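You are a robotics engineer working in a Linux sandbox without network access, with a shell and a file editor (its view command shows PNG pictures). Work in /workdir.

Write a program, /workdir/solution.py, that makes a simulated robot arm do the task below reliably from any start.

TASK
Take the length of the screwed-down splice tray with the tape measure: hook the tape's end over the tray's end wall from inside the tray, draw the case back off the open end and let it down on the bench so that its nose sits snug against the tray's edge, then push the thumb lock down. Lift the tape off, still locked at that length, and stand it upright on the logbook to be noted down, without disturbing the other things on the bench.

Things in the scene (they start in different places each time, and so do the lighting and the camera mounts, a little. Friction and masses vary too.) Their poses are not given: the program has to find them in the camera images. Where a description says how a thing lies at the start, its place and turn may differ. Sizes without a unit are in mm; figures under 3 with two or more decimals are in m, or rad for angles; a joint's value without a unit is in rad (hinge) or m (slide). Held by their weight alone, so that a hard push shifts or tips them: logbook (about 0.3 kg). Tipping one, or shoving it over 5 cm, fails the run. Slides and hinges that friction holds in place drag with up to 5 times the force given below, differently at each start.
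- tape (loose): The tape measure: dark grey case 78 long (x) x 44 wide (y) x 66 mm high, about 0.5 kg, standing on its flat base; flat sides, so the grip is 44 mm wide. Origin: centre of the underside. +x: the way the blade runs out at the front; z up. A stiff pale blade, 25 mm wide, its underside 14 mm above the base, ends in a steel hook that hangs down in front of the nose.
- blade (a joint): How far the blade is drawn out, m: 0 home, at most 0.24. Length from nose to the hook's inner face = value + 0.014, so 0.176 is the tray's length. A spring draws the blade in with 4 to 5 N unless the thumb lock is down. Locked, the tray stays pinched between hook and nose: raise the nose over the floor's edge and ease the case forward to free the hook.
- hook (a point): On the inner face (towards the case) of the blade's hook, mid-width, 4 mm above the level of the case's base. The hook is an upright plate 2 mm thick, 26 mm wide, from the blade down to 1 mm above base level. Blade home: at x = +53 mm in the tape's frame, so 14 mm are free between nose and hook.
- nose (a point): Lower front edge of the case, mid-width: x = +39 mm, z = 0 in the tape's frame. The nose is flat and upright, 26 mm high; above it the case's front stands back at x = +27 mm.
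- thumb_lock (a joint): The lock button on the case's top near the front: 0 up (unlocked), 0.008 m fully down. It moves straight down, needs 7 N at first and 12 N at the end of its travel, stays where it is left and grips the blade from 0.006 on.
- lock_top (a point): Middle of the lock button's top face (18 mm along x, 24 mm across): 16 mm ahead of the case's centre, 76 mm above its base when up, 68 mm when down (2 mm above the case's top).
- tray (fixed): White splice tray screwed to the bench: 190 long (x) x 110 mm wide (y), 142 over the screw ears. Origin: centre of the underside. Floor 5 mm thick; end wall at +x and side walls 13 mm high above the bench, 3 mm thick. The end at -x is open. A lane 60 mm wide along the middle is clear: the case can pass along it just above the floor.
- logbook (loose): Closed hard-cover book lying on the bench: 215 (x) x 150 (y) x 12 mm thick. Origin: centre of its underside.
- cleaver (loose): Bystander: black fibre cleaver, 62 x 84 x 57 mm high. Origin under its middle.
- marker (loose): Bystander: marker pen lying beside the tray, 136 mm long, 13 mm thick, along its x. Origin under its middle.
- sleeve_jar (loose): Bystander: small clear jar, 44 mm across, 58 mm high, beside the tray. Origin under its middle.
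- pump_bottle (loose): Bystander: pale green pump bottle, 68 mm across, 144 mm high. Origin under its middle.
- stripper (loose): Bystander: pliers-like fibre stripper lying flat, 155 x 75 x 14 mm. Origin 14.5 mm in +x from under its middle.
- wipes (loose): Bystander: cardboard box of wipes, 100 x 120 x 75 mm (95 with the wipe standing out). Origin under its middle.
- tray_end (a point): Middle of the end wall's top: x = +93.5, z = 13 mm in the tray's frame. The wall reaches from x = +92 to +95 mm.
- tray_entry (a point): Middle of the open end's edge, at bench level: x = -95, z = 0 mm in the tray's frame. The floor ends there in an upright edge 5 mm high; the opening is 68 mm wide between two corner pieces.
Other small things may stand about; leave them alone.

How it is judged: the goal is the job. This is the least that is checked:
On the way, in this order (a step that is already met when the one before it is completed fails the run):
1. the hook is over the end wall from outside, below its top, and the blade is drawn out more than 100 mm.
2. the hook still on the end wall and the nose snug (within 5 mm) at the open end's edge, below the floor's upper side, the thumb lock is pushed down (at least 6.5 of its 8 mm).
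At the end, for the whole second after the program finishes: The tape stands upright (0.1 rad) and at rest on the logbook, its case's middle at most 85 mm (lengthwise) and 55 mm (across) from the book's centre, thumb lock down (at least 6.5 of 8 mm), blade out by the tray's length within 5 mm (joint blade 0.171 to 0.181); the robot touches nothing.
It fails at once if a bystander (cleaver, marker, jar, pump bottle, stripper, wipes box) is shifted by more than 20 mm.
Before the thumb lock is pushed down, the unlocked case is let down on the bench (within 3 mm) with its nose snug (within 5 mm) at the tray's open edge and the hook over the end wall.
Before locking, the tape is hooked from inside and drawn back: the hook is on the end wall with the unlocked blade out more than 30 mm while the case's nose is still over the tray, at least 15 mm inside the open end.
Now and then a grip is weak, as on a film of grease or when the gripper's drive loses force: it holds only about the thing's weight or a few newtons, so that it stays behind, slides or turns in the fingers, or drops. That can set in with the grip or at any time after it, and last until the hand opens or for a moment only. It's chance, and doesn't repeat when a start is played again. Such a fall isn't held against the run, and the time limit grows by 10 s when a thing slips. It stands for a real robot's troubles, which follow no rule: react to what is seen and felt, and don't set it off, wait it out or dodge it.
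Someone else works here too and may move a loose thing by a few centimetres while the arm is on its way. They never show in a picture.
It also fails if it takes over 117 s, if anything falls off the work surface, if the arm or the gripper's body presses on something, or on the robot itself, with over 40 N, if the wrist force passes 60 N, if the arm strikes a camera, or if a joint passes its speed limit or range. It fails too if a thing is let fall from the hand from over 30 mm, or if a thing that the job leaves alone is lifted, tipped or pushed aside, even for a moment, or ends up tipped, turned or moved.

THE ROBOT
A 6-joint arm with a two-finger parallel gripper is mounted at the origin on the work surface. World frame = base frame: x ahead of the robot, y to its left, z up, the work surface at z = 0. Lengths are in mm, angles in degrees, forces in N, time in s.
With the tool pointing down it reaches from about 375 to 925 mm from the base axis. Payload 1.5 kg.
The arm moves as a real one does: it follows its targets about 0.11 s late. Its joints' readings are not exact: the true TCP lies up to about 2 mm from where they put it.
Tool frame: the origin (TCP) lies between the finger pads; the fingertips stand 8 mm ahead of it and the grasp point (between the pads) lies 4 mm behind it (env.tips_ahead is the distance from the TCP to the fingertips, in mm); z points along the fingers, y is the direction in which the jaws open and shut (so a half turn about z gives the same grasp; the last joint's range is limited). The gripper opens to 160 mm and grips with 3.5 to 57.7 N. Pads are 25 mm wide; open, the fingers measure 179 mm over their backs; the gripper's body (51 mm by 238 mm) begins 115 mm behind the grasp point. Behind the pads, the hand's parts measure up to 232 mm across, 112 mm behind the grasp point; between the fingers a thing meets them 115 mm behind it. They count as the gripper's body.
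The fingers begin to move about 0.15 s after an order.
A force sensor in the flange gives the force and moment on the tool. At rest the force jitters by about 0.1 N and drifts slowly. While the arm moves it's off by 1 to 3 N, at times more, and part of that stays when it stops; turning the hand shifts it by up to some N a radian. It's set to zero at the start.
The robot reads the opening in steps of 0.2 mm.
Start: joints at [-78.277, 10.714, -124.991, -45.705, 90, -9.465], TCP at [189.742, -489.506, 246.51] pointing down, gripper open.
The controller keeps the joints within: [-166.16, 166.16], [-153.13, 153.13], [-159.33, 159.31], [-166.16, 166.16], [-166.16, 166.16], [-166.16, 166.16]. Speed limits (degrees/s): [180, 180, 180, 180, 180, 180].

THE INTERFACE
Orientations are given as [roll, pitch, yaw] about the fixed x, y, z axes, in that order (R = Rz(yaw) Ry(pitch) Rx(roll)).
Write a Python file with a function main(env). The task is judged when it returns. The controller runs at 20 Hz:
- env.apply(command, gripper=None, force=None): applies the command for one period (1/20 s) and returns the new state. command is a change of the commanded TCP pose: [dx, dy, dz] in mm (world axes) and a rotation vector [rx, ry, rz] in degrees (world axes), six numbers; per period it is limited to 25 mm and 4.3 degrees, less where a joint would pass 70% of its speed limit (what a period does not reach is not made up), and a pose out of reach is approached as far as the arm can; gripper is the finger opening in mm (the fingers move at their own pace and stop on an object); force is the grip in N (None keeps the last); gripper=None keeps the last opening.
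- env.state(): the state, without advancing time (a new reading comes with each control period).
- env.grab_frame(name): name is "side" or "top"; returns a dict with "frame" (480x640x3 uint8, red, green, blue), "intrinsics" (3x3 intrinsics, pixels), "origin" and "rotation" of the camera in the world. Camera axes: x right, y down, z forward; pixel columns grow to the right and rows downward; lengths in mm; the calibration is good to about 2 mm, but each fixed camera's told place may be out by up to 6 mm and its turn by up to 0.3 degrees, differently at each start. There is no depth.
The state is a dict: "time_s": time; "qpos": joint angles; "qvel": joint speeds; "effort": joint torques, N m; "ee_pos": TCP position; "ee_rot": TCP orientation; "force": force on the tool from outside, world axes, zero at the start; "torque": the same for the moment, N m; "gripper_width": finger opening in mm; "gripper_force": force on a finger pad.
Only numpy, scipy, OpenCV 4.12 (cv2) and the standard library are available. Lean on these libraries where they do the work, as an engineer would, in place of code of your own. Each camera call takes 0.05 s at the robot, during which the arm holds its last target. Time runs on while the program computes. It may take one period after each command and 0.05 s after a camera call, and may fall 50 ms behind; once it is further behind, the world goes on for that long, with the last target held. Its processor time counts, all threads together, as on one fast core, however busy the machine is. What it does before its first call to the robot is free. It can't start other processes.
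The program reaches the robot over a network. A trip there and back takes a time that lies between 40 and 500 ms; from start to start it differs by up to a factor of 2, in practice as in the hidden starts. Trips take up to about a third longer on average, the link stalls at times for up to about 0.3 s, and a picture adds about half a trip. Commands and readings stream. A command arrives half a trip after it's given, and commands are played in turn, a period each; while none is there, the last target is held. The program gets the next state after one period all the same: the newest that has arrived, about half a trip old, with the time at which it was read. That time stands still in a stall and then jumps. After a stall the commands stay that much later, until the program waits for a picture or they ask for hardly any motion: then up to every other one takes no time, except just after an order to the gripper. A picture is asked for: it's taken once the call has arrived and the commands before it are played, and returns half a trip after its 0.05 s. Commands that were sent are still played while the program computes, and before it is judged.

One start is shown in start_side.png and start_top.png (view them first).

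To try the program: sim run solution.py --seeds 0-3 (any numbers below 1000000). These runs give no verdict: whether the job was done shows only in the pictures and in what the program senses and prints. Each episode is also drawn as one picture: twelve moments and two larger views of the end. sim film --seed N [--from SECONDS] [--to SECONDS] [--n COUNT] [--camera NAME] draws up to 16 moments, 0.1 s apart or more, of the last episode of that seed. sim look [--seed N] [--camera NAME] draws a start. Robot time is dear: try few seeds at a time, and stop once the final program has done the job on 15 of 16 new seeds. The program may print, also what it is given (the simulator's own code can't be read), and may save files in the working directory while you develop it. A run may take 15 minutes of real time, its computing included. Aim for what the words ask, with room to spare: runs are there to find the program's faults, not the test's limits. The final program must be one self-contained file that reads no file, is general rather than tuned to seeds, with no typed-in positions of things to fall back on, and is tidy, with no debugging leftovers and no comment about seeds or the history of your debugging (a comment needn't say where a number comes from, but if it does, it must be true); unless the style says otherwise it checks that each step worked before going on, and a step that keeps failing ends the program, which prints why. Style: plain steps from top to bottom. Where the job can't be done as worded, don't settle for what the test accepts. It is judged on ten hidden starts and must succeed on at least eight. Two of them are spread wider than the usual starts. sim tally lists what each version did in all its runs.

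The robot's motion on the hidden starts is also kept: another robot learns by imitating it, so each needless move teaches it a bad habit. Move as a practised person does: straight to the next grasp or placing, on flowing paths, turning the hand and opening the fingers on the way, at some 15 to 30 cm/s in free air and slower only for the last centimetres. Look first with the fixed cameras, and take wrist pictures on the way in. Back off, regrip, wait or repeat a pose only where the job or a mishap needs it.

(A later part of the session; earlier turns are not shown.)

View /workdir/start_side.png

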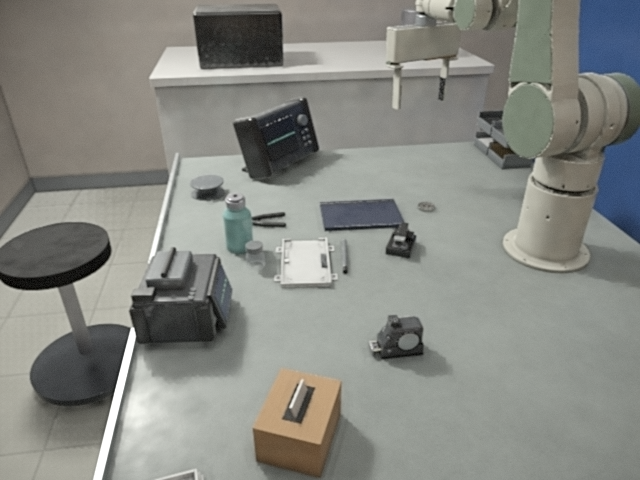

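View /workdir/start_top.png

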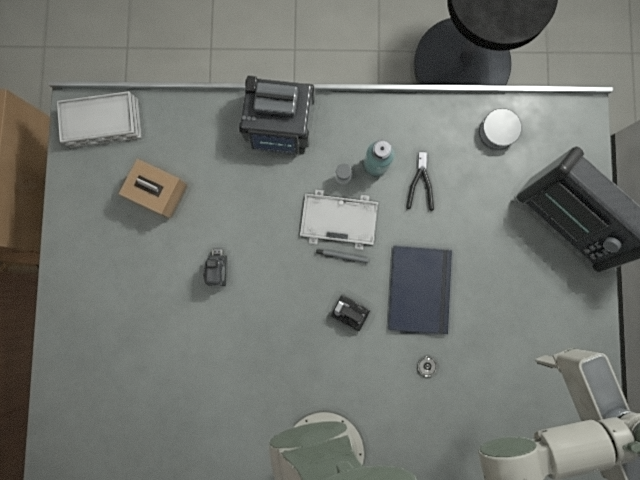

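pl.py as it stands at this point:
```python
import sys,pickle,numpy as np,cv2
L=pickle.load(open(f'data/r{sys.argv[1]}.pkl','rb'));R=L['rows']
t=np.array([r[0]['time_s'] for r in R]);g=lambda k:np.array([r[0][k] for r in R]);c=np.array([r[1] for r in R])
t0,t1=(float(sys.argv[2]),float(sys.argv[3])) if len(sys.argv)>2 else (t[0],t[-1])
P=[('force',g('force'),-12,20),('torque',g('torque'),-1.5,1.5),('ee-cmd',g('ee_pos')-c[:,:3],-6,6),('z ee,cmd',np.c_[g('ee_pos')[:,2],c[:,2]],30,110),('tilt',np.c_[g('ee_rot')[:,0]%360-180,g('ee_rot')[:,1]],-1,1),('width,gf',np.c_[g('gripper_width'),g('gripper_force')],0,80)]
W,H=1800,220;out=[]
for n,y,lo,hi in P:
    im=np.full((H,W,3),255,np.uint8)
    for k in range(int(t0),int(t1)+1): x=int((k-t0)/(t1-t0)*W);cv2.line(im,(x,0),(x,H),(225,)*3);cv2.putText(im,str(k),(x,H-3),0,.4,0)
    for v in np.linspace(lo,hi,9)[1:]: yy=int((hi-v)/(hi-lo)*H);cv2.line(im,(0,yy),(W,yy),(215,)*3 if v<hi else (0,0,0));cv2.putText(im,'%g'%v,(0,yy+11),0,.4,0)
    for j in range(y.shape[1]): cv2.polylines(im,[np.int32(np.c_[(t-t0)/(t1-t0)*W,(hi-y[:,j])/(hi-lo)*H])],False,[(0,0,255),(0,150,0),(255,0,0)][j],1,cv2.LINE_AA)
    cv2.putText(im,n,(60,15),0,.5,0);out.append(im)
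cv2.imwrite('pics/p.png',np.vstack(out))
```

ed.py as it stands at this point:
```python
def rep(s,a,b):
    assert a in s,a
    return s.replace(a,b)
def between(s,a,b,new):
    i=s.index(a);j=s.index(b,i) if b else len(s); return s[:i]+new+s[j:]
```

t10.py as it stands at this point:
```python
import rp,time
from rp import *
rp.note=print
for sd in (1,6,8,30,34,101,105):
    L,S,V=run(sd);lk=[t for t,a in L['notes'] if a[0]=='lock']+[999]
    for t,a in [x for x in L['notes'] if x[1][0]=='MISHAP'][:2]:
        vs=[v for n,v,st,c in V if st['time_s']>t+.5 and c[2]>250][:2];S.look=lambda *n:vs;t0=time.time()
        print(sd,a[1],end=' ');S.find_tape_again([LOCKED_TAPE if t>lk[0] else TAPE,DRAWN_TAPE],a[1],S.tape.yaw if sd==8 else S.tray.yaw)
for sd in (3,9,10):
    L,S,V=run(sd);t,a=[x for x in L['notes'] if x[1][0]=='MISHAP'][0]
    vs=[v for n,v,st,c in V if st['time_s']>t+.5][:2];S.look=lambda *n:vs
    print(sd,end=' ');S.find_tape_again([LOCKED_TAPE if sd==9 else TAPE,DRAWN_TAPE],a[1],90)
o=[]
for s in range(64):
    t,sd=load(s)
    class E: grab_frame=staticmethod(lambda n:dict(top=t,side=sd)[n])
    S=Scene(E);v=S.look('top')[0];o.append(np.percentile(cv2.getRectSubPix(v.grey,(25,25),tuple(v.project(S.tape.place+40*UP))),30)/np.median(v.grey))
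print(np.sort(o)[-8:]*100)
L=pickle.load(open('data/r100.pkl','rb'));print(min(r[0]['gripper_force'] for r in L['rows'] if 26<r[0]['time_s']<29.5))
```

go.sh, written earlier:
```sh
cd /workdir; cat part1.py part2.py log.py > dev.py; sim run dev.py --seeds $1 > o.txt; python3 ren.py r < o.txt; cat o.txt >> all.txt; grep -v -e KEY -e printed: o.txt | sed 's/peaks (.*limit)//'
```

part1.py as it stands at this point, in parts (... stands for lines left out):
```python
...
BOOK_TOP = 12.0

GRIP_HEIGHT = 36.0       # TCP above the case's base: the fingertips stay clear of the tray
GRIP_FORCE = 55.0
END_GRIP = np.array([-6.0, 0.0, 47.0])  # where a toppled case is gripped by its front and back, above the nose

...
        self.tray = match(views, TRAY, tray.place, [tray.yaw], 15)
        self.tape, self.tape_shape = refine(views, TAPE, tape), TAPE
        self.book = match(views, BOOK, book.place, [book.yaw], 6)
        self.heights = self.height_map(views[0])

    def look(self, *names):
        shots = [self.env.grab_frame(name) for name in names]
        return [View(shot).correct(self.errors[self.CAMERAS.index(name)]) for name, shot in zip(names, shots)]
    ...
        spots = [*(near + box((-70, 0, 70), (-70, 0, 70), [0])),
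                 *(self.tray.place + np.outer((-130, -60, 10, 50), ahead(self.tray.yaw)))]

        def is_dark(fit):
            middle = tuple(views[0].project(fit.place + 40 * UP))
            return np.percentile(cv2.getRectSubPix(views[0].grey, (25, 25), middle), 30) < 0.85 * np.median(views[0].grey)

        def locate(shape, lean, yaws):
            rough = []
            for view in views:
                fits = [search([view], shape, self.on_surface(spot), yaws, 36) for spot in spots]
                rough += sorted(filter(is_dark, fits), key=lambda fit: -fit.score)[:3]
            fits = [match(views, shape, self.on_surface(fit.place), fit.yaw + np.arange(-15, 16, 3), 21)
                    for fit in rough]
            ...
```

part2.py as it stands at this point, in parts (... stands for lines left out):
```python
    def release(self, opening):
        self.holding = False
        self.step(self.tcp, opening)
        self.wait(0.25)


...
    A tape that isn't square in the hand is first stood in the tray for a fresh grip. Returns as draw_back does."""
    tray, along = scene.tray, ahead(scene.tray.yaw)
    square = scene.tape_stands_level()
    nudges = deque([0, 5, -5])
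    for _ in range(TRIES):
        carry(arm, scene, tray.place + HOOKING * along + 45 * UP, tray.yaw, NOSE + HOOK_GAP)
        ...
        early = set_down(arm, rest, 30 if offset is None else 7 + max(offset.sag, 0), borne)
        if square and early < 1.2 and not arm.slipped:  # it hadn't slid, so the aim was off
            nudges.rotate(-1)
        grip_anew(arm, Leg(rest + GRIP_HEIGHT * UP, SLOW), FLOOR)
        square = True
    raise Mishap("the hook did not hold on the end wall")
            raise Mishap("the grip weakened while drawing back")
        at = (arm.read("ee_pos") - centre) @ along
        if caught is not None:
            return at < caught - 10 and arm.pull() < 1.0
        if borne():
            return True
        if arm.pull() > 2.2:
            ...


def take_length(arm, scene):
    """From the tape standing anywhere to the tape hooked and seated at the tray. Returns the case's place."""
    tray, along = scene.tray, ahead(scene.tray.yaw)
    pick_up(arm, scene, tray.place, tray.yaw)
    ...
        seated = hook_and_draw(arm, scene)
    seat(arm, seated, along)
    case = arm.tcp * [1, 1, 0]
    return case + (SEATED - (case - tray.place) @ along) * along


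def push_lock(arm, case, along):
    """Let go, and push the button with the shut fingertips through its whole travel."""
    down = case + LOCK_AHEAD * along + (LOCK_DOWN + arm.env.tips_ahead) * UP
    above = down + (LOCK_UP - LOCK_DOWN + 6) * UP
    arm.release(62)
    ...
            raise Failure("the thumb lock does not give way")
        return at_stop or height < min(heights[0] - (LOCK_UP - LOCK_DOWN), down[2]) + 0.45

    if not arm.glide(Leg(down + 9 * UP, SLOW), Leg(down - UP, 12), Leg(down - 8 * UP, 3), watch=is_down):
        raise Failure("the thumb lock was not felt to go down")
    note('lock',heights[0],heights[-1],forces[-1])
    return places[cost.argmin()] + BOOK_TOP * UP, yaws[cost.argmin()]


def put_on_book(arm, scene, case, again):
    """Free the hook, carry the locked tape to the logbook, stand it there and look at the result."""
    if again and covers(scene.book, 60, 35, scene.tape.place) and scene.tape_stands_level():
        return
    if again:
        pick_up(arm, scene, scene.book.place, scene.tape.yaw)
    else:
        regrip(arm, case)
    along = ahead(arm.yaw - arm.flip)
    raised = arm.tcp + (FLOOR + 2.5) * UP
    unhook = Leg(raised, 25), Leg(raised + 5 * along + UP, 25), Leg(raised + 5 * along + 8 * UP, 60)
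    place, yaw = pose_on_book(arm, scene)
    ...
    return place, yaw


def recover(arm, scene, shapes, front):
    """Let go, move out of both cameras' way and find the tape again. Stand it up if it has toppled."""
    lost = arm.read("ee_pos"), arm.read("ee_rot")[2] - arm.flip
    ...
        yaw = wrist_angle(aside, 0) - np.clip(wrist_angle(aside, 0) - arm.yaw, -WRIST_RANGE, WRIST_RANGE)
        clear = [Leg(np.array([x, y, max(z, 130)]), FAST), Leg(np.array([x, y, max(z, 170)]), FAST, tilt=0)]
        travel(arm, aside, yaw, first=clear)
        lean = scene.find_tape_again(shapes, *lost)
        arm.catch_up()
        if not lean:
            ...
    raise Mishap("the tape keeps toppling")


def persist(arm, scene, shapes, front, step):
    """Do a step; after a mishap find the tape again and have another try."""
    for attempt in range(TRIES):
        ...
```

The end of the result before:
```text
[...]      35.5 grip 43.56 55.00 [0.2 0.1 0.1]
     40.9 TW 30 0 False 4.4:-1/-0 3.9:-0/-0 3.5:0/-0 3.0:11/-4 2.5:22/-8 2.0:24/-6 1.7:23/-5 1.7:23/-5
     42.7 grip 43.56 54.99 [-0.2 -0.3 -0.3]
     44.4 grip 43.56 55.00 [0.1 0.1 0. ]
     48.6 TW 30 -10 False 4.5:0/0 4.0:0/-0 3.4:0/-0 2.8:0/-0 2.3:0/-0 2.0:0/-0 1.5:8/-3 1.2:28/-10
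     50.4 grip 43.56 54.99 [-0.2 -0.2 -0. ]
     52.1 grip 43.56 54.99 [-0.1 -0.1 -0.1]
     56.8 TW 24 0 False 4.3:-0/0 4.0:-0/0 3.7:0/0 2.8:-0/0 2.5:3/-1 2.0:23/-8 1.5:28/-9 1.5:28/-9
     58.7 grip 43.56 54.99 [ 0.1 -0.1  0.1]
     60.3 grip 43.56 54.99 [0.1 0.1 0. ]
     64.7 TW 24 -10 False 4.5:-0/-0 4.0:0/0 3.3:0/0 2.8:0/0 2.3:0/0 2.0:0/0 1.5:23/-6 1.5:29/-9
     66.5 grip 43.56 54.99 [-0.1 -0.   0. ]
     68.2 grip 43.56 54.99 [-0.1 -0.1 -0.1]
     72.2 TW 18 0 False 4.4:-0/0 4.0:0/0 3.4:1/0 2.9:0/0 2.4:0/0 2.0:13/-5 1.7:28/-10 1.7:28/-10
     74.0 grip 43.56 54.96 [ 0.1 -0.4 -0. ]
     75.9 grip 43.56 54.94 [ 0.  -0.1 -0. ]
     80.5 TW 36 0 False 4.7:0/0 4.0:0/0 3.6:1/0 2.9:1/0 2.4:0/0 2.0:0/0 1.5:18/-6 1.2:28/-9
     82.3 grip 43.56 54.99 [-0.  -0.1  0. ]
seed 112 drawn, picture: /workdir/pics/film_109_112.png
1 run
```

```bash
cd /workdir; cat > tw.py <<'E'

def main(env):
    arm,scene=Arm(env),Scene(env);R=scene.tray;u=ahead(R.yaw)
    pick_up(arm,scene,R.place,R.yaw)
    for k in range(6):
        hook_and_draw(arm,scene);arm.wait(.4);b=arm.borne(5)
        arm.glide(Leg(R.place+46*u+(LANE+arm.hang+1)*UP,150,tilt=0));arm.glide(Leg(arm.tcp+15*UP,NEAR))
        rest=R.place+20*u+FLOOR*UP;arm.glide(Leg(np.r_[rest[:2],arm.tcp[2]],NEAR));set_down(arm,rest,3,b);grip_anew(arm,Leg(rest+GRIP_HEIGHT*UP,SLOW),FLOOR)
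        if arm.read('time_s')>70:break
E
bash go.sh 112 tw.py | grep -v -e sag -e lowered -e "slipped False"; python3 pl.py 112
```

View /workdir/pics/p.png

```text
seed 112: ran (79.29 s, 0.99 s of it while the program computed)
  : {'wrist_N': 21.96, 'joint_speed': 0.26}
      5.9 follow 0.62 [0.2 0.3 0. ] 0.09
      8.5 grip 43.56 54.99 [ 1.2 -0.2  0.6]
     15.9 caught False 40.37 nominal 42; pull 5.77
     20.8 set down 3 -0.07
     22.2 grip 43.56 54.99 [ 0.5 -0.   0.5]
     26.9 caught True 38.99 nominal 42; pull -0.56
     31.4 set down 7.43 0.71
     32.8 grip 43.56 54.99 [ 0.2 -0.3  0.2]
     40.8 set down 9.63 -0.03
     42.2 grip 43.56 54.98 [ 0.4 -0.2  0.3]
     47.6 caught False 42.84 nominal 42; pull 6.29
     52.6 set down 3 -0.04
     54.0 grip 43.56 54.98 [ 0.4 -0.1  0.3]
     59.5 caught False 37.92 nominal 42; pull 5.71
     64.3 set down 3 -0.04
     65.8 grip 43.56 54.98 [ 0.4 -0.1  0.4]
     71.2 caught False 38.09 nominal 42; pull 5.82
     76.2 set down 3 -0.05
     77.6 grip 43.56 54.98 [ 0.5 -0.1  0.5]
seed 112 drawn, picture: /workdir/pics/film_110_112.png
1 run
```

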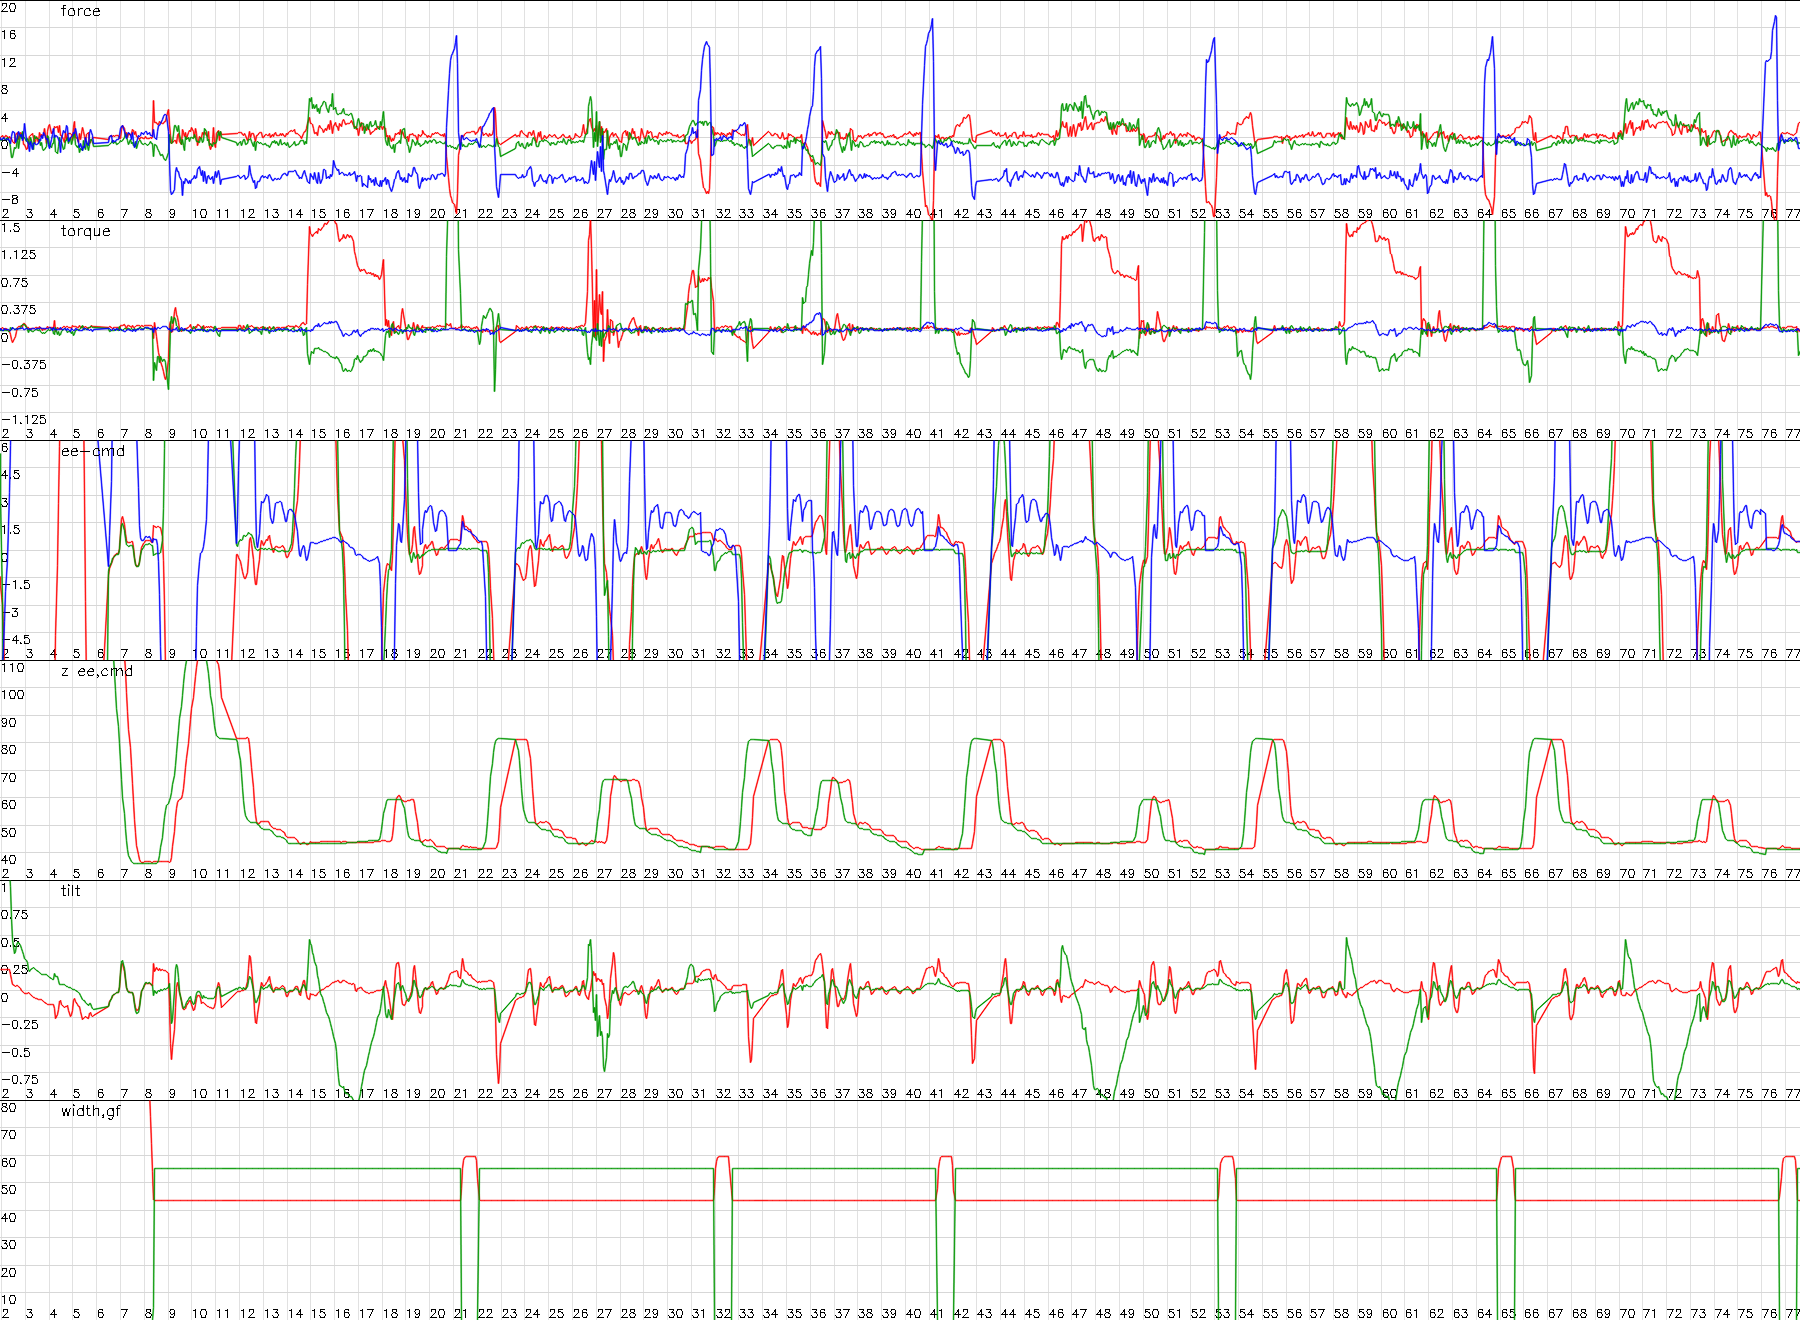

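```bash
cd /workdir; python3 - <<'E'
from ed import *
s=open('part1.py').read()
s=rep(s,"GRIP_FORCE = 55.0","GRIP_FORCE = 57.0")
s=between(s,"        def is_dark(","        def locate(",'''        def is_dark(top, fit):
            patch = cv2.getRectSubPix(top.grey, (21, 21), tuple(top.project(fit.place + 40 * UP)))
            return np.percentile(patch, 30) / np.median(top.grey[::8, ::8])

        def may_be_tape(fit):
            """Darker from above than at the start, or where the tape was then."""
            return (shade(views[0], fit.place) < 0.85 * shade(self.first_top, fit.place)
                    or covers(self.book, 125, 92, fit.place) or np.linalg.norm(fit.place - self.first_place) < 45)

''').replace("def is_dark(top, fit):","def shade(top, place):").replace("tuple(top.project(fit.place + 40","tuple(top.project(place + 40").replace("filter(is_dark,","filter(may_be_tape,")
s=rep(s,"Darker from above than at the start, or where the tape was then.","Darker from above than at the start, unless the logbook or the tape was there then.")
s=rep(s,"        self.heights = self.height_map(views[0])\n","        self.heights = self.height_map(views[0])\n        self.first_top, self.first_place = views[0], self.tape.place\n")
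open('part1.py','w').write(s)
s=open('part2.py').read()
s=rep(s,"            return at < caught - 10 and arm.pull() < 1.0\n","            came_off = at < caught - 10 and arm.pull() < 1.0\n            arm.slipped |= came_off\n            return came_off\n")
s=rep(s,"deque([0, 5, -5])","deque([0, -5, 5])")
s=rep(s,"Leg(rest + GRIP_HEIGHT * UP, SLOW), FLOOR)","Leg(rest + (GRIP_HEIGHT - 4) * UP, SLOW), FLOOR)  # lower, so the pull twists it less")
s=rep(s,"Leg(down - UP, 12)","Leg(down - 1.5 * UP, 12)")
s=rep(s,"self.wait(0.25)","self.wait(0.3)")
s=between(s,"def persist(",None,'''def persist(step, arm, scene, shape, front):
    """Do a step; after a mishap find the tape again and have another try."""
    for attempt in range(TRIES):
        try:
            if attempt > 0:
                recover(arm, scene, shape, front)
            return step(arm, scene)
        except Mishap as mishap:
            note('MISHAP',arm.tcp,arm.read('gripper_force'))
            print(f"Mishap: {mishap}.")
            reason = str(mishap)
    raise Failure(f"{TRIES} tries failed, the last because {reason}")


def main(env):
    try:
        arm, scene = Arm(env), Scene(env)
        persist(take_length, arm, scene, TAPE, NOSE + HOOK_GAP)
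        push_lock(arm, scene)
        persist(put_on_book, arm, scene, LOCKED_TAPE, BLADE_TIP)
        print("Done: the tape stands on the logbook, locked at the tray's length.")
    except Failure as failure:
        print(f"Stopped: {failure}.")
''')
s=rep(s,"def recover(arm, scene, shapes, front)","def recover(arm, scene, shape, front)")
s=rep(s,"find_tape_again(shapes,","find_tape_again([shape, DRAWN_TAPE],")
s=rep(s,"    return case + (SEATED - (case - tray.place) @ along) * along\n","    scene.tape = Fit(1.0, case + (SEATED - (case - tray.place) @ along) * along, tray.yaw)\n")
s=rep(s," Returns the case's place.","")
s=rep(s,"def push_lock(arm, case, along):","def push_lock(arm, scene):")
s=rep(s,"down = case + LOCK_AHEAD * along +","down = scene.tape.place + LOCK_AHEAD * ahead(scene.tape.yaw) +")
s=rep(s,"def put_on_book(arm, scene, case, again):","def put_on_book(arm, scene):")
s=between(s,"    if again and covers","    along = ahead(arm.yaw - arm.flip)\n    raised",'''    if covers(scene.book, 60, 35, scene.tape.place) and scene.tape_stands_level():
        return  # an earlier try left it standing there
    if covers(scene.tape, NOSE, CASE_WIDTH / 2, arm.tcp):
        regrip(arm, scene.tape.place)
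    else:
        pick_up(arm, scene, scene.book.place, scene.tape.yaw)
''')
open('part2.py','w').write(s)
E
cat > mk.sh <<'E'
cat part1.py part2.py | grep -v "^ *note(" > solution.py
E
bash mk.sh; python3 t10.py 2>&1 | cut -c1-150; awk 'length>120{print FILENAME": "FNR}' solution.py; python3 -m pyflakes solution.py; sed -n '/^def offset_seen/,/^# -* the steps/p' solution.py
```

```bash
cd /workdir; sleep 5; sed -n '/^# -* the steps/,$p' solution.py
```

```text
1 [512.4 309.1 162. ] found again (0, 0.34, array([517.1, 306.5,  12. ]), 97) (0, 0.27, array([551.6, 315. ,  12. ]), 95) (1, 0.18, array([489.5, 347.
6 [538.6 -74.3  88.7] found again (0, 0.61, array([540.9, -16.7,   0. ]), 85) (0, 0.66, array([541. , -16.8,   0. ]), 85)
8 [575.5 267.6 125. ] found again (0, 0.44, array([584.5, 280.7,   0. ]), 15) (0, 0.46, array([584.4, 280.6,   0. ]), 15) (1, 0.19, array([573.8, 289.
30 [686.2 -64.2  46.2] found again (0, 0.64, array([684.7, -62.9,   5. ]), 93) (0, 0.72, array([684.7, -63. ,   5. ]), 93)
34 [668.4 -92.3 112.2] found again (0, 0.45, array([691.4, -83. ,   0. ]), 95) (0, 0.47, array([691.4, -82.9,   0. ]), 94) (1, 0.21, array([ 717.2, -1
3 found again (0, 0.28, array([ 517.9, -205. ,    0. ]), 43) (0, 0.29, array([ 517.8, -204.1,    0. ]), 47) (1, 0.4, array([ 515.6, -222.1,    0. ]), 
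9 found again (0, 0.18, array([467.1, 361. ,   0. ]), 170) (0, 0.24, array([497.5, 354.5,   0. ]), 75) (1, 0.37, array([470.7, 367. ,   0. ]), 319) (-
10 found again (0, 0.28, array([ 462.3, -310.3,    0. ]), -11) (0, 0.29, array([ 466.1, -306.2,    0. ]), 7) (1, 0.59, array([ 456.2, -300.6,    0. ])
[64.5 67.  67.1 69.8 71.1 72.5 73.9 74.5]
54.98263120651245
solution.py: 272
def offset_seen(side, shape, place, yaw):
    """How far from its expected place a shape shows in the side view; None if it doesn't show near there.
    One view can't tell a level shift from a sag, so both readings are given."""
    starts = [Fit(0.0, place, yaw)] + [search([side], shape, place, [yaw], reach) for reach in (15, 36)]
    seen = likeliest((refine([side], shape, start, may_turn=False) for start in starts), place)
    row, expected, lower = side.project(np.array([seen.place, place, place - UP]))[:, 1]
    return Offset(seen.place - place, (row - expected) / (lower - expected)) if seen.score > SEEN else None


def covers(fit, half_length, half_width, points):
    """Which points lie over a rectangle centred on the fit."""
    local = np.abs((points - fit.place) @ turn(fit.yaw))
    return (local[..., 0] < half_length) & (local[..., 1] < half_width)


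class Scene:
    """Where the tray, the logbook and the tape were last seen."""

    CAMERAS = ("top", "side")

    def __init__(self, env):
        self.env = env
        self.errors = np.zeros((2, 6))
        views = self.look(*self.CAMERAS)
        tray = find(views[:1], TRAY, (190, 110), WALL, range(-12, 13, 4), 7)
        if tray.score < SEEN:
            raise Failure("the tray is not to be seen")
        sightings = [sight(views, ROBOT_FOOT, np.zeros(3), 0, 21), sight(views, TRAY, tray.place, tray.yaw, 27)]
        align(views, sightings)
        tape = find(views, TAPE, (84, 52), 33, range(-30, 31, 15), 10)
        if tape.score < SEEN:
            raise Failure("the tape measure is not to be seen")
        book = best(find([view], BOOK, (215, 150), BOOK_TOP, range(-8, 9, 4), 2) for view in views)
        if book.score < 0.45:
            raise Failure("the logbook is not to be seen")
        sightings.append(sight(views, TAPE, tape.place, tape.yaw, 9))
        if all(match([view], BOOK, book.place, [book.yaw], 9).score > 0.55 for view in views):
            sightings.append(sight(views, BOOK, book.place, book.yaw, 9))
        self.errors = align(views, sightings)
        self.tray = match(views, TRAY, tray.place, [tray.yaw], 15)
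        self.tape, self.tape_shape = refine(views, TAPE, tape), TAPE
        self.book = match(views, BOOK, book.place, [book.yaw], 6)
        self.heights = self.height_map(views[0])
        self.first_top, self.first_place = views[0], self.tape.place

    def look(self, *names):
        shots = [self.env.grab_frame(name) for name in names]
        return [View(shot).correct(self.errors[self.CAMERAS.index(name)]) for name, shot in zip(names, shots)]

    def height_map(self, top):
        """How tall the things on each cell of GRID may be, apart from the tape and the logbook."""
        heights = np.zeros(IN_REACH.shape, np.float32)
        heights[gradient(np.log(top.plan(top.grey, 20) + 10), 1.0)[2] > 0.085] = 60
        heights[covers(self.book, 125, 92, GRID) | covers(self.tape, 72, 55, GRID)] = 0
        heights[covers(self.tray, 105, 150, GRID)] = 60  # the clear jar beside the tray hardly shows
        heights[covers(self.tray, 115, 80, GRID)] = WALL
        colour = cv2.GaussianBlur(top.plan(top.shot["frame"], 75).astype(np.float32), (0, 0), 1.5)
        red, green, blue = cv2.split(colour / np.median(colour, axis=(0, 1)))
        wipes_box = (red > 1.35 * blue) & (green > 1.12 * blue)
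        pump_bottle = (green > 1.13 * red) & (green > 0.92 * blue)
        for cells, height in ((wipes_box, 95), (pump_bottle, 144)):
            heights[ndimage.binary_dilation(ndimage.binary_erosion(cells, iterations=2), iterations=3)] = height
        return heights

    def tallest_near(self, places, yaws, front, margin):
        """For each pose of the tape, the height of the tallest thing within the margin of it."""
        size = 2 * round((CASE_WIDTH / 2 + margin) / CELL) + 1
        grown = cv2.dilate(self.heights, cv2.getStructuringElement(cv2.MORPH_ELLIPSE, (size, size)))
        spine = np.linspace(-25, front - 15, 12)[:, None]
        points = np.asarray(places)[:, None] + spine * ahead(yaws)[:, None]
        cells = ((points - GRID[0, 0]) / CELL)[..., :2]
        return ndimage.map_coordinates(grown, np.moveaxis(cells, -1, 0), order=0).max(axis=1)

    def on_surface(self, place):
        """The point of the logbook, the tray's floor or the bench under a place."""
        height = (BOOK_TOP if covers(self.book, 107.5, 75, place) else
                  FLOOR if covers(self.tray, TRAY_HALF, 55, place) else 0.0)
        return np.array([*place[:2], height])

    def follow(self, side, shape, last):
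        """The pose now of a thing that may have been moved a little; None if it isn't near its last one."""
        seen = likeliest((match([side], shape, last.place, [last.yaw], reach) for reach in (6, 45)), last.place)
        if seen.score > SEEN and abs(seen.yaw - last.yaw) < 4:
            if np.linalg.norm(seen.place - last.place) < 6:
                return last
            if seen.score > 0.55:
                return refine([side], shape, seen._replace(yaw=last.yaw), may_turn=False)
        views = [side] + self.look("top")
        seen = match(views, shape, last.place, last.yaw + np.arange(-35, 36, 5), 72)
        if np.linalg.norm(seen.place - last.place) < 6:
            return seen
        return seen if any(refine([view], shape, seen).score > SEEN for view in views) else None

    def find_tape_again(self, shapes, near, yaw):
        """Search round the pose in which the tape was lost, and along the tray, where its spring may have drawn it.
        Returns its lean: 0 if it stands."""
        views = self.look(*self.CAMERAS)
        spots = [*(near + box((-70, 0, 70), (-70, 0, 70), [0])),
                 *(self.tray.place + np.outer((-130, -60, 10, 50), ahead(self.tray.yaw)))]

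        def shade(top, place):
            patch = cv2.getRectSubPix(top.grey, (21, 21), tuple(top.project(place + 40 * UP)))
            return np.percentile(patch, 30) / np.median(top.grey[::8, ::8])

        def may_be_tape(fit):
            """Darker from above than at the start, unless the logbook or the tape was there then."""
            return (shade(views[0], fit.place) < 0.85 * shade(self.first_top, fit.place)
                    or covers(self.book, 125, 92, fit.place) or np.linalg.norm(fit.place - self.first_place) < 45)

        def locate(shape, lean, yaws):
            rough = []
            for view in views:
                fits = [search([view], shape, self.on_surface(spot), yaws, 36) for spot in spots]
                rough += sorted(filter(may_be_tape, fits), key=lambda fit: -fit.score)[:3]
            fits = [match(views, shape, self.on_surface(fit.place), fit.yaw + np.arange(-15, 16, 3), 21)
                    for fit in rough]
            return best([Fit(0.0, near, yaw), *fits]), shape, lean

        found = [locate(shape, 0, yaw + np.arange(-80, 81, 10)) for shape in shapes]
        if all(fit.score < 0.5 for fit, _, _ in found):
            found += [locate(toppled(shapes[0], lean), lean, range(0, 360, 10)) for lean in (1, -1)]
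        self.tape, self.tape_shape, lean = max(found, key=lambda result: result[0].score)
        if self.tape.score < SEEN:
            raise Failure("the tape measure is not to be found again")
        return lean

    def tape_stands_level(self):
        """False if the case may stand astride an edge of the tray or the logbook."""
        corners = self.tape.place + box((-42, 0, 42), (-24, 24), [0]) @ turn(self.tape.yaw).T
        if covers(self.tray, TRAY_HALF + 2, 34, corners).all() or covers(self.book, 107.5, 75, corners).all():
            return True
        return not (covers(self.tray, TRAY_HALF, 71, corners).any() or covers(self.book, 107.5, 75, corners).any())


# ---------------------------------------------------------------- the arm

START_TCP, START_YAW = (189.742, -489.506, 246.51), -68.812  # the controller's first target
FAST, LADEN, NEAR, SLOW = 270.0, 190.0, 130.0, 35.0  # mm/s
TURN_RATE, TILT_RATE = 78.0, 40.0                    # degrees/s
WRIST_RANGE = 158.0
INNER_REACH = 420.0
SENSOR_ARM = 0.26                                    # m from the force sensor down to the blade

Leg = namedtuple("Leg", "tcp speed yaw opening tilt", defaults=(None, None, None))


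def wrist_angle(place, yaw):
    """The last joint's angle with the hand pointing down at a place."""
    return wrap(np.degrees(np.arctan2(place[1], place[0]) - np.arcsin(86 / np.hypot(*place[:2]))) - yaw)


def unwound(place, yaw):
    """The yaw, give or take whole turns, that the last joint reaches without passing its stops."""
    return wrist_angle(place, 0) - wrist_angle(place, yaw)


def round_the_base(start, end):
    """Points from start to end, bent outwards where a straight line would pass too near the robot's base."""
    points = np.linspace(start, end, 9)
    radii = np.hypot(*points[:, :2].T)
    points[:, :2] *= np.maximum(min(INNER_REACH, radii[0], radii[-1]) / radii, 1)[:, None]
    return points


class Arm:
    """The commanded pose, the latest readings, and how the tape sits in the hand."""

    def __init__(self, env):
        self.env = env
        self.tcp, self.yaw, self.tilt = np.array(START_TCP), START_YAW, 0.0  # tilt is about the jaws' axis
        self.rotation = Rotation.from_euler("xyz", [180, 0, START_YAW], degrees=True)
        self.readings = deque([env.state()], maxlen=12)
        self.holding = False
        self.slipped = False     # the grip has been weak, if only for a moment
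        self.hang = GRIP_HEIGHT  # from the TCP down to the case's base
        self.flip = 0.0          # the hand's yaw less the tape's
        self.zero_torque = np.zeros(3)

    def read(self, key):
        return self.env.state()[key]

    def usual(self, key):
        return np.median([state[key] for state in self.readings], axis=0)

    def pull(self):
        """The force on the held tape towards its hook, from the moment, which drifts less than the force does."""
        return (self.read("torque") - self.zero_torque) @ np.cross(ahead(self.yaw - self.flip), UP) / SENSOR_ARM

    def grip_weak(self):
        return self.read("gripper_force") < 0.92 * GRIP_FORCE

    def step(self, tcp, opening=None):
        rotation = Rotation.from_euler("xyz", [180, self.tilt, self.yaw], degrees=True)
        command = np.r_[tcp - self.tcp, (rotation * self.rotation.inv()).as_rotvec(degrees=True)]
        self.readings.append(self.env.apply(command, gripper=opening, force=None if opening is None else GRIP_FORCE))
        self.tcp, self.rotation = tcp, rotation
        self.slipped |= self.grip_weak()
        if self.holding and self.read("gripper_width") < CASE_WIDTH - 6:
            self.holding = False
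            raise Mishap("the tape slipped out of the fingers")

    def wait(self, seconds, until=lambda: False):
        for _ in range(round(seconds / PERIOD)):
            if until():
                return True
            self.step(self.tcp)
        return until()

    def catch_up(self):
        """At a stop: if the controller dropped part of a move, go on from where the hand really is."""
        if not self.wait(1.5, until=lambda: np.linalg.norm(self.read("ee_pos") - self.tcp) < 6):
            self.tcp = self.read("ee_pos")
            self.rotation = Rotation.from_euler("xyz", self.read("ee_rot"), degrees=True)
            self.yaw += wrap(self.read("ee_rot")[2] - self.yaw)

    def glide(self, *legs, watch=lambda: False):
        """Flow through the legs' ends with rounded corners. A leg's opening is ordered as the leg begins.
        Stops early, and returns True, if watch() says so."""
        poses, times, orders = [np.r_[self.tcp, self.yaw, self.tilt]], [0.0], {}
        for leg in legs:
            yaw, tilt = poses[-1][3:]
            poses.append(np.r_[leg.tcp, yaw if leg.yaw is None else leg.yaw, tilt if leg.tilt is None else leg.tilt])
            change = np.abs(poses[-1] - poses[-2])
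            if leg.opening is not None:
                orders[round(times[-1] / PERIOD)] = leg.opening
            times.append(times[-1] + max(np.linalg.norm(change[:3]) / leg.speed,
                                         change[3] / TURN_RATE, change[4] / TILT_RATE, 1e-6))
        ticks = PERIOD * np.arange(-2, np.ceil(times[-1] / PERIOD) + 4)
        path = np.transpose([np.interp(ticks, times, values) for values in np.transpose(poses)])
        path = ndimage.convolve1d(path, np.array([1, 2, 3, 3, 3, 2, 1]) / 15, axis=0, mode="nearest")
        for index, pose in enumerate(path):
            self.yaw, self.tilt = pose[3:]
            self.step(pose[:3], orders.get(index))
            if watch():
                return True
        return False

    def feel(self, direction, distance, lead, touched):
        """Advance until touched(). The target leads the last reading by little more than `lead`,
        which bounds the contact force however late the readings come."""
        while distance > 0:
            slack = lead - (self.tcp - self.read("ee_pos")) @ direction
            advance = min(np.clip(slack / 2, 0.06, lead / 5), distance)
            distance -= advance
            self.step(self.tcp + advance * direction)
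            if touched():
                self.step(self.tcp - ((self.tcp - self.read("ee_pos")) @ direction) * direction)
                return True
        return False

    def borne(self, force):
        """A test for something pushing the hand up with this much more force than of late."""
        free = self.usual("force")[2]
        return lambda: self.read("force")[2] - free > force

    def grip(self, surface, narrowest=CASE_WIDTH - 2.5, widest=CASE_WIDTH + 2.5):
        def stopped():
            width = self.read("gripper_width")
            return width < widest and abs(width - self.readings[-3]["gripper_width"]) < 0.5

        self.step(self.tcp, opening=0)
        self.wait(2.0, until=stopped)
        if not narrowest < self.read("gripper_width") < widest:
            raise Mishap("the fingers did not close squarely on the case")
        self.hang = self.read("ee_pos")[2] - surface
        self.holding, self.slipped = True, False

    def release(self, opening):
        self.holding = False
        self.step(self.tcp, opening)
        self.wait(0.3)


# ---------------------------------------------------------------- the steps
```

```text
# ---------------------------------------------------------------- the steps

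TRIES = 4
LANE = FLOOR + 1.8                                  # height of the case's base while it is drawn back
HOOKING = TRAY_HALF - 1.5 - NOSE - HOOK_GAP / 2     # case's centre along the tray, wall midway between nose and hook
SEATED = -TRAY_HALF - NOSE                          # the same with the nose at the open end's edge


def travel(arm, tcp, yaw, opening=None, first=()):
    """Move the empty hand through free air after the first legs, turning and opening on the way."""
    points = round_the_base(first[-1].tcp if first else arm.tcp, tcp)
    yaws = np.linspace(arm.yaw, yaw, len(points))
    arm.glide(*first, Leg(points[0], FAST, opening=opening), *(Leg(p, FAST, y) for p, y in zip(points, yaws)))


def grip_yaw(arm, tape, next_place, next_yaw, flips=(0, 180)):
    """The hand's yaw for a grip, the way round that needs the least turning there and on to the next pose."""
    def turning(flip):
        poses = (tape.place, tape.yaw + flip), (next_place, next_yaw + flip)
        first, second = (unwound(*pose) for pose in poses)
        beyond = max(abs(wrist_angle(*pose)) - WRIST_RANGE for pose in poses)
        return abs(first - arm.yaw) + 1.5 * abs(second - first) + 1000 * max(beyond, 0)

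    arm.flip = min(flips, key=turning)
    return unwound(tape.place, tape.yaw + arm.flip)


def pick_up(arm, scene, next_place, next_yaw):
    """Grip the standing tape by its sides, with a last look from just above it in case it has been moved."""
    travel(arm, scene.tape.place + 125 * UP, grip_yaw(arm, scene.tape, next_place, next_yaw), opening=96)
    seen = scene.follow(*scene.look("side"), scene.tape_shape, scene.tape)
    arm.catch_up()
    if seen is None:
        raise Mishap("the tape is no longer where it was")
    scene.tape, place = seen, seen.place
    arm.glide(Leg(place + 100 * UP, NEAR, grip_yaw(arm, scene.tape, next_place, next_yaw)),
              Leg(place + (GRIP_HEIGHT + 6) * UP, NEAR), Leg(place + GRIP_HEIGHT * UP, SLOW))
    arm.zero_torque = arm.usual("torque")
    arm.grip(place[2])


def grip_anew(arm, leg, surface):
    """Open a little so that the case settles, make a small move and close again."""
    width = arm.read("gripper_width")
    arm.release(width + 16)
    arm.glide(leg)
    arm.wait(1.0, until=lambda: arm.read("gripper_width") > width + 10)
    arm.grip(surface, width - 2.5, width + 2.5)


def lift_off(arm, legs):
    """Set off with the tape just gripped. If the grip fades in the first centimetres, put it back and grip anew."""
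    start = arm.tcp
    surface = arm.read("ee_pos")[2] - arm.hang
    for _ in range(TRIES):
        if not arm.glide(*legs, watch=lambda: arm.grip_weak() and np.linalg.norm(arm.tcp - start) < 25):
            return
        back = np.r_[arm.tcp[:2], start[2]]
        arm.glide(Leg(back + min(arm.tcp[2] - start[2], FLOOR) * UP, SLOW))
        grip_anew(arm, Leg(back, SLOW), surface)
    raise Mishap("the grip stays weak")


def carry(arm, scene, goal, yaw, front, first=()):
    """Take the case's base to the goal after the first legs, only as high as the things on the way need."""
    start = (first[-1].tcp if first else arm.tcp) - arm.hang * UP
    places = np.linspace(start, goal, 41) * [1, 1, 0]
    yaws = np.linspace(arm.yaw, unwound(goal, yaw + arm.flip), 41)
    gone = np.linalg.norm(places - places[0], axis=1)
    close, wide = (scene.tallest_near(places, yaws - arm.flip, front, margin) for margin in (15, 35))
    heights = np.where(np.minimum(gone, gone[::-1]) < 50, close, wide) + 15
    heights = np.maximum(heights, np.linspace(start[2] + 20, goal[2], 41))
    heights = np.minimum(np.maximum.accumulate(heights), np.maximum.accumulate(heights[::-1])[::-1])  # a single hump
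    heights = (heights - 0.5 * np.abs(gone[:, None] - gone)).max(axis=1)                              # with easy slopes
    legs = [Leg(place + (height + arm.hang) * UP, LADEN, hand_yaw)
            for place, height, hand_yaw in zip(places, heights, yaws)]
    lift_off(arm, [*first, Leg(start + (arm.hang + 15) * UP, 90, tilt=0), *legs, Leg(goal + arm.hang * UP, NEAR)])


def look_at_grip(arm, scene, shape):
    """A side view, and the held tape's offset in it."""
    arm.wait(0.1)
    side, = scene.look("side")
    return side, offset_seen(side, shape, arm.read("ee_pos") - arm.hang * UP, arm.yaw - arm.flip)


def set_down(arm, place, doubt, borne):
    """Lower the case until it stands on the place, feeling for the last `doubt` mm.
    Returns how much sooner than expected it touched."""
    goal = np.r_[place[:2], min(place[2] + arm.hang + doubt, arm.tcp[2])]
    arm.glide(Leg(goal + min(5, arm.tcp[2] - goal[2]) * UP, NEAR), Leg(goal, SLOW))
    if not arm.feel(-UP, doubt + 5, 2.2, borne):
        raise Mishap("the case met nothing to stand on")
    return arm.read("ee_pos")[2] - arm.hang - place[2]


def hook_and_draw(arm, scene):
    """Carry the tape to the tray, lower its hook behind the end wall and draw the case back off the open end.
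    A tape that isn't square in the hand is first stood in the tray for a fresh grip. Returns as draw_back does."""
    tray, along = scene.tray, ahead(scene.tray.yaw)
    square = scene.tape_stands_level()
    nudges = deque([0, -5, 5])
    for _ in range(TRIES):
        carry(arm, scene, tray.place + HOOKING * along + 45 * UP, tray.yaw, NOSE + HOOK_GAP)
        _, offset = look_at_grip(arm, scene, HELD_TAPE)
        borne = arm.borne(5.0)
        square = square and not arm.slipped and (offset is None or offset.sag < 7)
        if square:
            # This view and the one before the grip are about equally good.
            centre = tray.place + nudges[0] * along - (0 if offset is None else np.clip(offset.shift / 2, -5, 5))
            spot = centre + HOOKING * along + arm.hang * UP
            arm.glide(Leg(spot + (WALL + 6.5) * UP, NEAR), Leg(spot + (WALL + 1.5) * UP, SLOW))
            blocked = arm.feel(-UP, WALL + 1.5 - LANE, 2.8, borne)
            seated = None if blocked else draw_back(arm, centre, along, borne)
            if seated is not None:
                return seated
            arm.glide(Leg(np.r_[arm.tcp[:2], max(arm.tcp[2] + 5, arm.hang + 30)], NEAR, tilt=0))
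        rest = tray.place + (HOOKING - 28) * along + FLOOR * UP
        arm.glide(Leg(np.r_[rest[:2], arm.tcp[2]], NEAR))
        early = set_down(arm, rest, 30 if offset is None else 7 + max(offset.sag, 0), borne)
        if square and early < 1.2 and not arm.slipped:  # it hadn't slid, so the aim was off
            nudges.rotate(-1)
        grip_anew(arm, Leg(rest + (GRIP_HEIGHT - 4) * UP, SLOW), FLOOR)  # lower, so the pull twists it less
        square = True
    raise Mishap("the hook did not hold on the end wall")


def draw_back(arm, centre, along, borne):
    """Draw the case along the lane, dipping its nose a little to keep the hook down. Returns where the hand
    will be when the nose meets the edge, or None if the blade didn't pull all the way or the case scraped."""
    lane = centre + (LANE + arm.hang) * UP
    start = (arm.tcp - centre) @ along
    caught = None

    def failed():
        nonlocal caught
        if arm.grip_weak():
            raise Mishap("the grip weakened while drawing back")
        at = (arm.read("ee_pos") - centre) @ along
        if caught is not None:
            came_off = at < caught - 10 and arm.pull() < 1.0
            arm.slipped |= came_off
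            return came_off
        if borne():
            return True
        if arm.pull() > 2.2:
            caught = at
        return caught is None and at < start - 16

    stopped = arm.glide(Leg(lane + start * along, SLOW), Leg(lane + max(start - 10, SEATED - 4) * along, SLOW),
                        Leg(lane + (SEATED - 4) * along, 150, tilt=np.cos(np.radians(arm.flip))), watch=failed)
    if stopped or caught is None:
        return None
    return centre + min(max(caught + HOOK_GAP - 2 * TRAY_HALF, SEATED - 6), SEATED + 1) * along


def seat(arm, seated, along):
    """Let the case down on the bench behind the floor's edge and ease its nose up to that edge."""
    behind = seated - 3 * along + arm.hang * UP
    borne = arm.borne(4.0)
    arm.glide(Leg(behind + LANE * UP, SLOW), Leg(behind + 2.2 * UP, SLOW, tilt=0))
    if not arm.feel(-UP, 7, 1.4, borne):
        raise Mishap("the case did not come down on the bench")
    base = arm.read("ee_pos")[2] - arm.hang
    if base > 3.5:
        raise Mishap("the case did not go down past the tray's edge")
    arm.hang += base
    arm.step(arm.tcp + 0.6 * UP)  # just off the bench, so that friction isn't taken for the edge
    arm.wait(0.8, until=lambda: arm.read("ee_pos")[2] > arm.hang + 0.2 and arm.pull() > 2.5)
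    if arm.pull() < 2.2:
        raise Mishap("the hook came off the end wall")
    if not arm.feel(along, 16, 3.0, lambda: arm.pull() < 1.0):
        raise Mishap("the nose did not meet the tray's edge")
    if arm.grip_weak():
        raise Mishap("the grip weakened while seating the case")
    arm.step(arm.tcp - 0.8 * UP)
    arm.wait(0.15)


def still_hooked(arm, scene):
    """After a regrip in line with the tray: raise the case to the lane's height and feel for the blade's pull."""
    in_line = abs(wrap(scene.tape.yaw - scene.tray.yaw)) < 10 and covers(scene.tray, 160, 10, scene.tape.place)
    if not in_line:
        return False
    arm.glide(Leg(np.r_[arm.tcp[:2], LANE + arm.hang], SLOW, unwound(arm.tcp, scene.tray.yaw + arm.flip)))
    arm.wait(0.5)
    return arm.pull() > 2.2


def take_length(arm, scene):
    """From the tape standing anywhere to the tape hooked and seated at the tray."""
    tray, along = scene.tray, ahead(scene.tray.yaw)
    pick_up(arm, scene, tray.place, tray.yaw)
    seated = draw_back(arm, tray.place, along, lambda: False) if still_hooked(arm, scene) else None
    if seated is None:
        seated = hook_and_draw(arm, scene)
    seat(arm, seated, along)
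    case = arm.tcp * [1, 1, 0]
    scene.tape = Fit(1.0, case + (SEATED - (case - tray.place) @ along) * along, tray.yaw)


def push_lock(arm, scene):
    """Let go, and push the button with the shut fingertips through its whole travel."""
    down = scene.tape.place + LOCK_AHEAD * ahead(scene.tape.yaw) + (LOCK_DOWN + arm.env.tips_ahead) * UP
    above = down + (LOCK_UP - LOCK_DOWN + 6) * UP
    arm.release(62)
    arm.glide(Leg(np.r_[arm.tcp[:2], above[2] - 4], NEAR), Leg(above, 60, opening=0))
    if not arm.wait(1.5, until=lambda: arm.read("gripper_width") < 20):
        raise Failure("the fingers did not shut to push the thumb lock")
    free = arm.usual("force")[2]
    heights, forces = [], []

    def is_down():
        height, force = arm.read("ee_pos")[2], arm.read("force")[2] - free
        if force < 4:
            return False
        heights.append(height)
        forces.append(force)
        at_stop = height < down[2] + 2.2 and force > min(np.median(forces) + 10, 42)
        if force > 46 and not at_stop:
            arm.step(above)
            raise Failure("the thumb lock does not give way")
        return at_stop or height < min(heights[0] - (LOCK_UP - LOCK_DOWN), down[2]) + 0.45

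    if not arm.glide(Leg(down + 9 * UP, SLOW), Leg(down - 1.5 * UP, 12), Leg(down - 8 * UP, 3), watch=is_down):
        raise Failure("the thumb lock was not felt to go down")


def regrip(arm, case):
    """From the pushed button back to the case's sides."""
    above = case + (LOCK_UP + arm.env.tips_ahead) * UP
    arm.glide(Leg(np.r_[arm.tcp[:2], above[2]], 60), Leg(above, 60, opening=66))
    arm.glide(Leg(case + (GRIP_HEIGHT + 6) * UP, NEAR), Leg(case + GRIP_HEIGHT * UP, SLOW))
    arm.grip(0.0)


def pose_on_book(arm, scene):
    """A place near the logbook's middle and a heading near the present one that leave the blade in the clear."""
    options = box((-36, -18, 0, 18, 36), (-18, 0, 18), range(-150, 151, 5))
    places = scene.book.place + (options * [1, 1, 0]) @ turn(scene.book.yaw).T
    yaws = arm.yaw - arm.flip + options[:, 2]
    cost = np.abs(options) @ [0.4, 0.8, 1.0]
    for margin, weight in ((35, 30), (20, 60), (5, 500)):
        tallest = scene.tallest_near(places, yaws, BLADE_TIP, margin)
        cost += weight * (tallest > WALL) + 20 * (tallest > 0)
    cost[np.abs(wrist_angle(scene.book.place, 0) - yaws - arm.flip) > WRIST_RANGE - 5] = np.inf
    return places[cost.argmin()] + BOOK_TOP * UP, yaws[cost.argmin()]


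def put_on_book(arm, scene):
    """Free the hook, carry the locked tape to the logbook, stand it there and look at the result."""
    if covers(scene.book, 60, 35, scene.tape.place) and scene.tape_stands_level():
        return  # an earlier try left it standing there
    if covers(scene.tape, NOSE, CASE_WIDTH / 2, arm.tcp):
        regrip(arm, scene.tape.place)
    else:
        pick_up(arm, scene, scene.book.place, scene.tape.yaw)
    along = ahead(arm.yaw - arm.flip)
    raised = arm.tcp + (FLOOR + 2.5) * UP
    unhook = Leg(raised, 25), Leg(raised + 5 * along + UP, 25), Leg(raised + 5 * along + 8 * UP, 60)
    place, yaw = pose_on_book(arm, scene)
    carry(arm, scene, place + 43 * UP, yaw, BLADE_TIP, unhook)

    side, offset = look_at_grip(arm, scene, HELD_LOCKED_TAPE)
    book = scene.follow(side, BOOK, scene.book)
    if book is not None and np.linalg.norm(book.place - scene.book.place) > 20:
        scene.book = book
        place, yaw = pose_on_book(arm, scene)
        arm.glide(Leg(np.r_[place[:2], arm.tcp[2]], NEAR, yaw + arm.flip))
    sag = max(offset.sag, 0) if offset is not None else 16 if arm.slipped else 5
    set_down(arm, place, sag + (14 if arm.slipped else 4), arm.borne(5.0))

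    place, yaw = scene.on_surface(arm.tcp), arm.yaw - arm.flip
    arm.release(76)
    arm.glide(Leg(place + 150 * UP, LADEN))
    views = scene.look("side")
    scene.tape = match(views, LOCKED_TAPE, place, [yaw], 24)
    blade = match(views, BLADE, scene.tape.place, yaw + np.arange(-4, 5), 9)
    if scene.tape.score < SEEN or not covers(scene.book, 75, 45, scene.tape.place):
        raise Mishap("the tape does not stand on the logbook")
    if blade.score < SEEN:
        raise Failure("the blade did not stay out")


def stand_up(arm, scene, lean, front):
    """Take a toppled tape by its front and back to a free place, and roll it onto its base there.
    It is laid in line with the arm first, so that the hand can lean to either side."""
    options = box((520, 560, 600), range(-45, 46, 3), (0, 180))
    places, yaws = options[:, :1] * ahead(options[:, 1]), options[:, 1] + options[:, 2]
    cost = np.linalg.norm(places - scene.tape.place, axis=1) + np.abs(wrap(yaws - scene.tape.yaw))
    for length, margin, allowed in ((front, 20, 0), (NOSE, 50, 0), (NOSE, 170, 60)):
        cost += 2000 * (scene.tallest_near(places, yaws, length, margin) > allowed)
    place, yaw = places[cost.argmin()], yaws[cost.argmin()]
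    widths = 55, 82

    def tcp(height, tilt):
        return place + height * UP - 4 * Rotation.from_euler("yz", [tilt, arm.yaw], degrees=True).apply(UP)

    lying = scene.tape.place
    travel(arm, lying + 110 * UP, grip_yaw(arm, scene.tape, place, yaw, (-90, 90)), opening=96)
    arm.glide(Leg(lying + 32 * UP, NEAR), Leg(lying + 25 * UP, SLOW))
    arm.grip(lying[2], *widths)
    carry(arm, scene, place + 25 * UP, yaw, front)
    set_down(arm, place, 10, arm.borne(6.0))

    tilt = 45 * lean * np.sign(ahead(arm.yaw) @ ahead(yaw + 90))
    arm.release(92)
    arm.glide(Leg(tcp(27, 0), SLOW), Leg(tcp(27, tilt), SLOW, tilt=tilt))
    arm.grip(0.0, *widths)
    arm.glide(Leg(tcp(END_GRIP[2] + 10, tilt), NEAR), Leg(tcp(END_GRIP[2] + 25, -tilt), NEAR, tilt=-tilt),
              Leg(tcp(END_GRIP[2] + 10, -tilt), SLOW))
    arm.wait(0.3)
    if not arm.feel(-UP, 22, 2.8, arm.borne(6.0)):
        raise Mishap("the case met nothing to stand on")
    arm.release(96)
    arm.glide(Leg(tcp(110, -tilt), NEAR), Leg(tcp(135, 0), NEAR, tilt=0))
    return place, yaw


def recover(arm, scene, shape, front):
    """Let go, move out of both cameras' way and find the tape again. Stand it up if it has toppled."""
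    lost = arm.read("ee_pos"), arm.read("ee_rot")[2] - arm.flip
    for _ in range(2):
        arm.release(max(80, arm.read("gripper_width") + 20))
        x, y, z = arm.tcp
        aside = np.array([max(x, INNER_REACH), y - np.copysign(330, y), 290])
        yaw = wrist_angle(aside, 0) - np.clip(wrist_angle(aside, 0) - arm.yaw, -WRIST_RANGE, WRIST_RANGE)
        clear = [Leg(np.array([x, y, max(z, 130)]), FAST), Leg(np.array([x, y, max(z, 170)]), FAST, tilt=0)]
        travel(arm, aside, yaw, first=clear)
        lean = scene.find_tape_again([shape, DRAWN_TAPE], *lost)
        arm.catch_up()
        if not lean:
            return
        lost = stand_up(arm, scene, lean, front)
    raise Mishap("the tape keeps toppling")


def persist(step, arm, scene, shape, front):
    """Do a step; after a mishap find the tape again and have another try."""
    for attempt in range(TRIES):
        try:
            if attempt > 0:
                recover(arm, scene, shape, front)
            return step(arm, scene)
        except Mishap as mishap:
            print(f"Mishap: {mishap}.")
            reason = str(mishap)
    raise Failure(f"{TRIES} tries failed, the last because {reason}")


def main(env):
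    try:
        arm, scene = Arm(env), Scene(env)
        persist(take_length, arm, scene, TAPE, NOSE + HOOK_GAP)
        push_lock(arm, scene)
        persist(put_on_book, arm, scene, LOCKED_TAPE, BLADE_TIP)
        print("Done: the tape stands on the logbook, locked at the tray's length.")
    except Failure as failure:
        print(f"Stopped: {failure}.")
```

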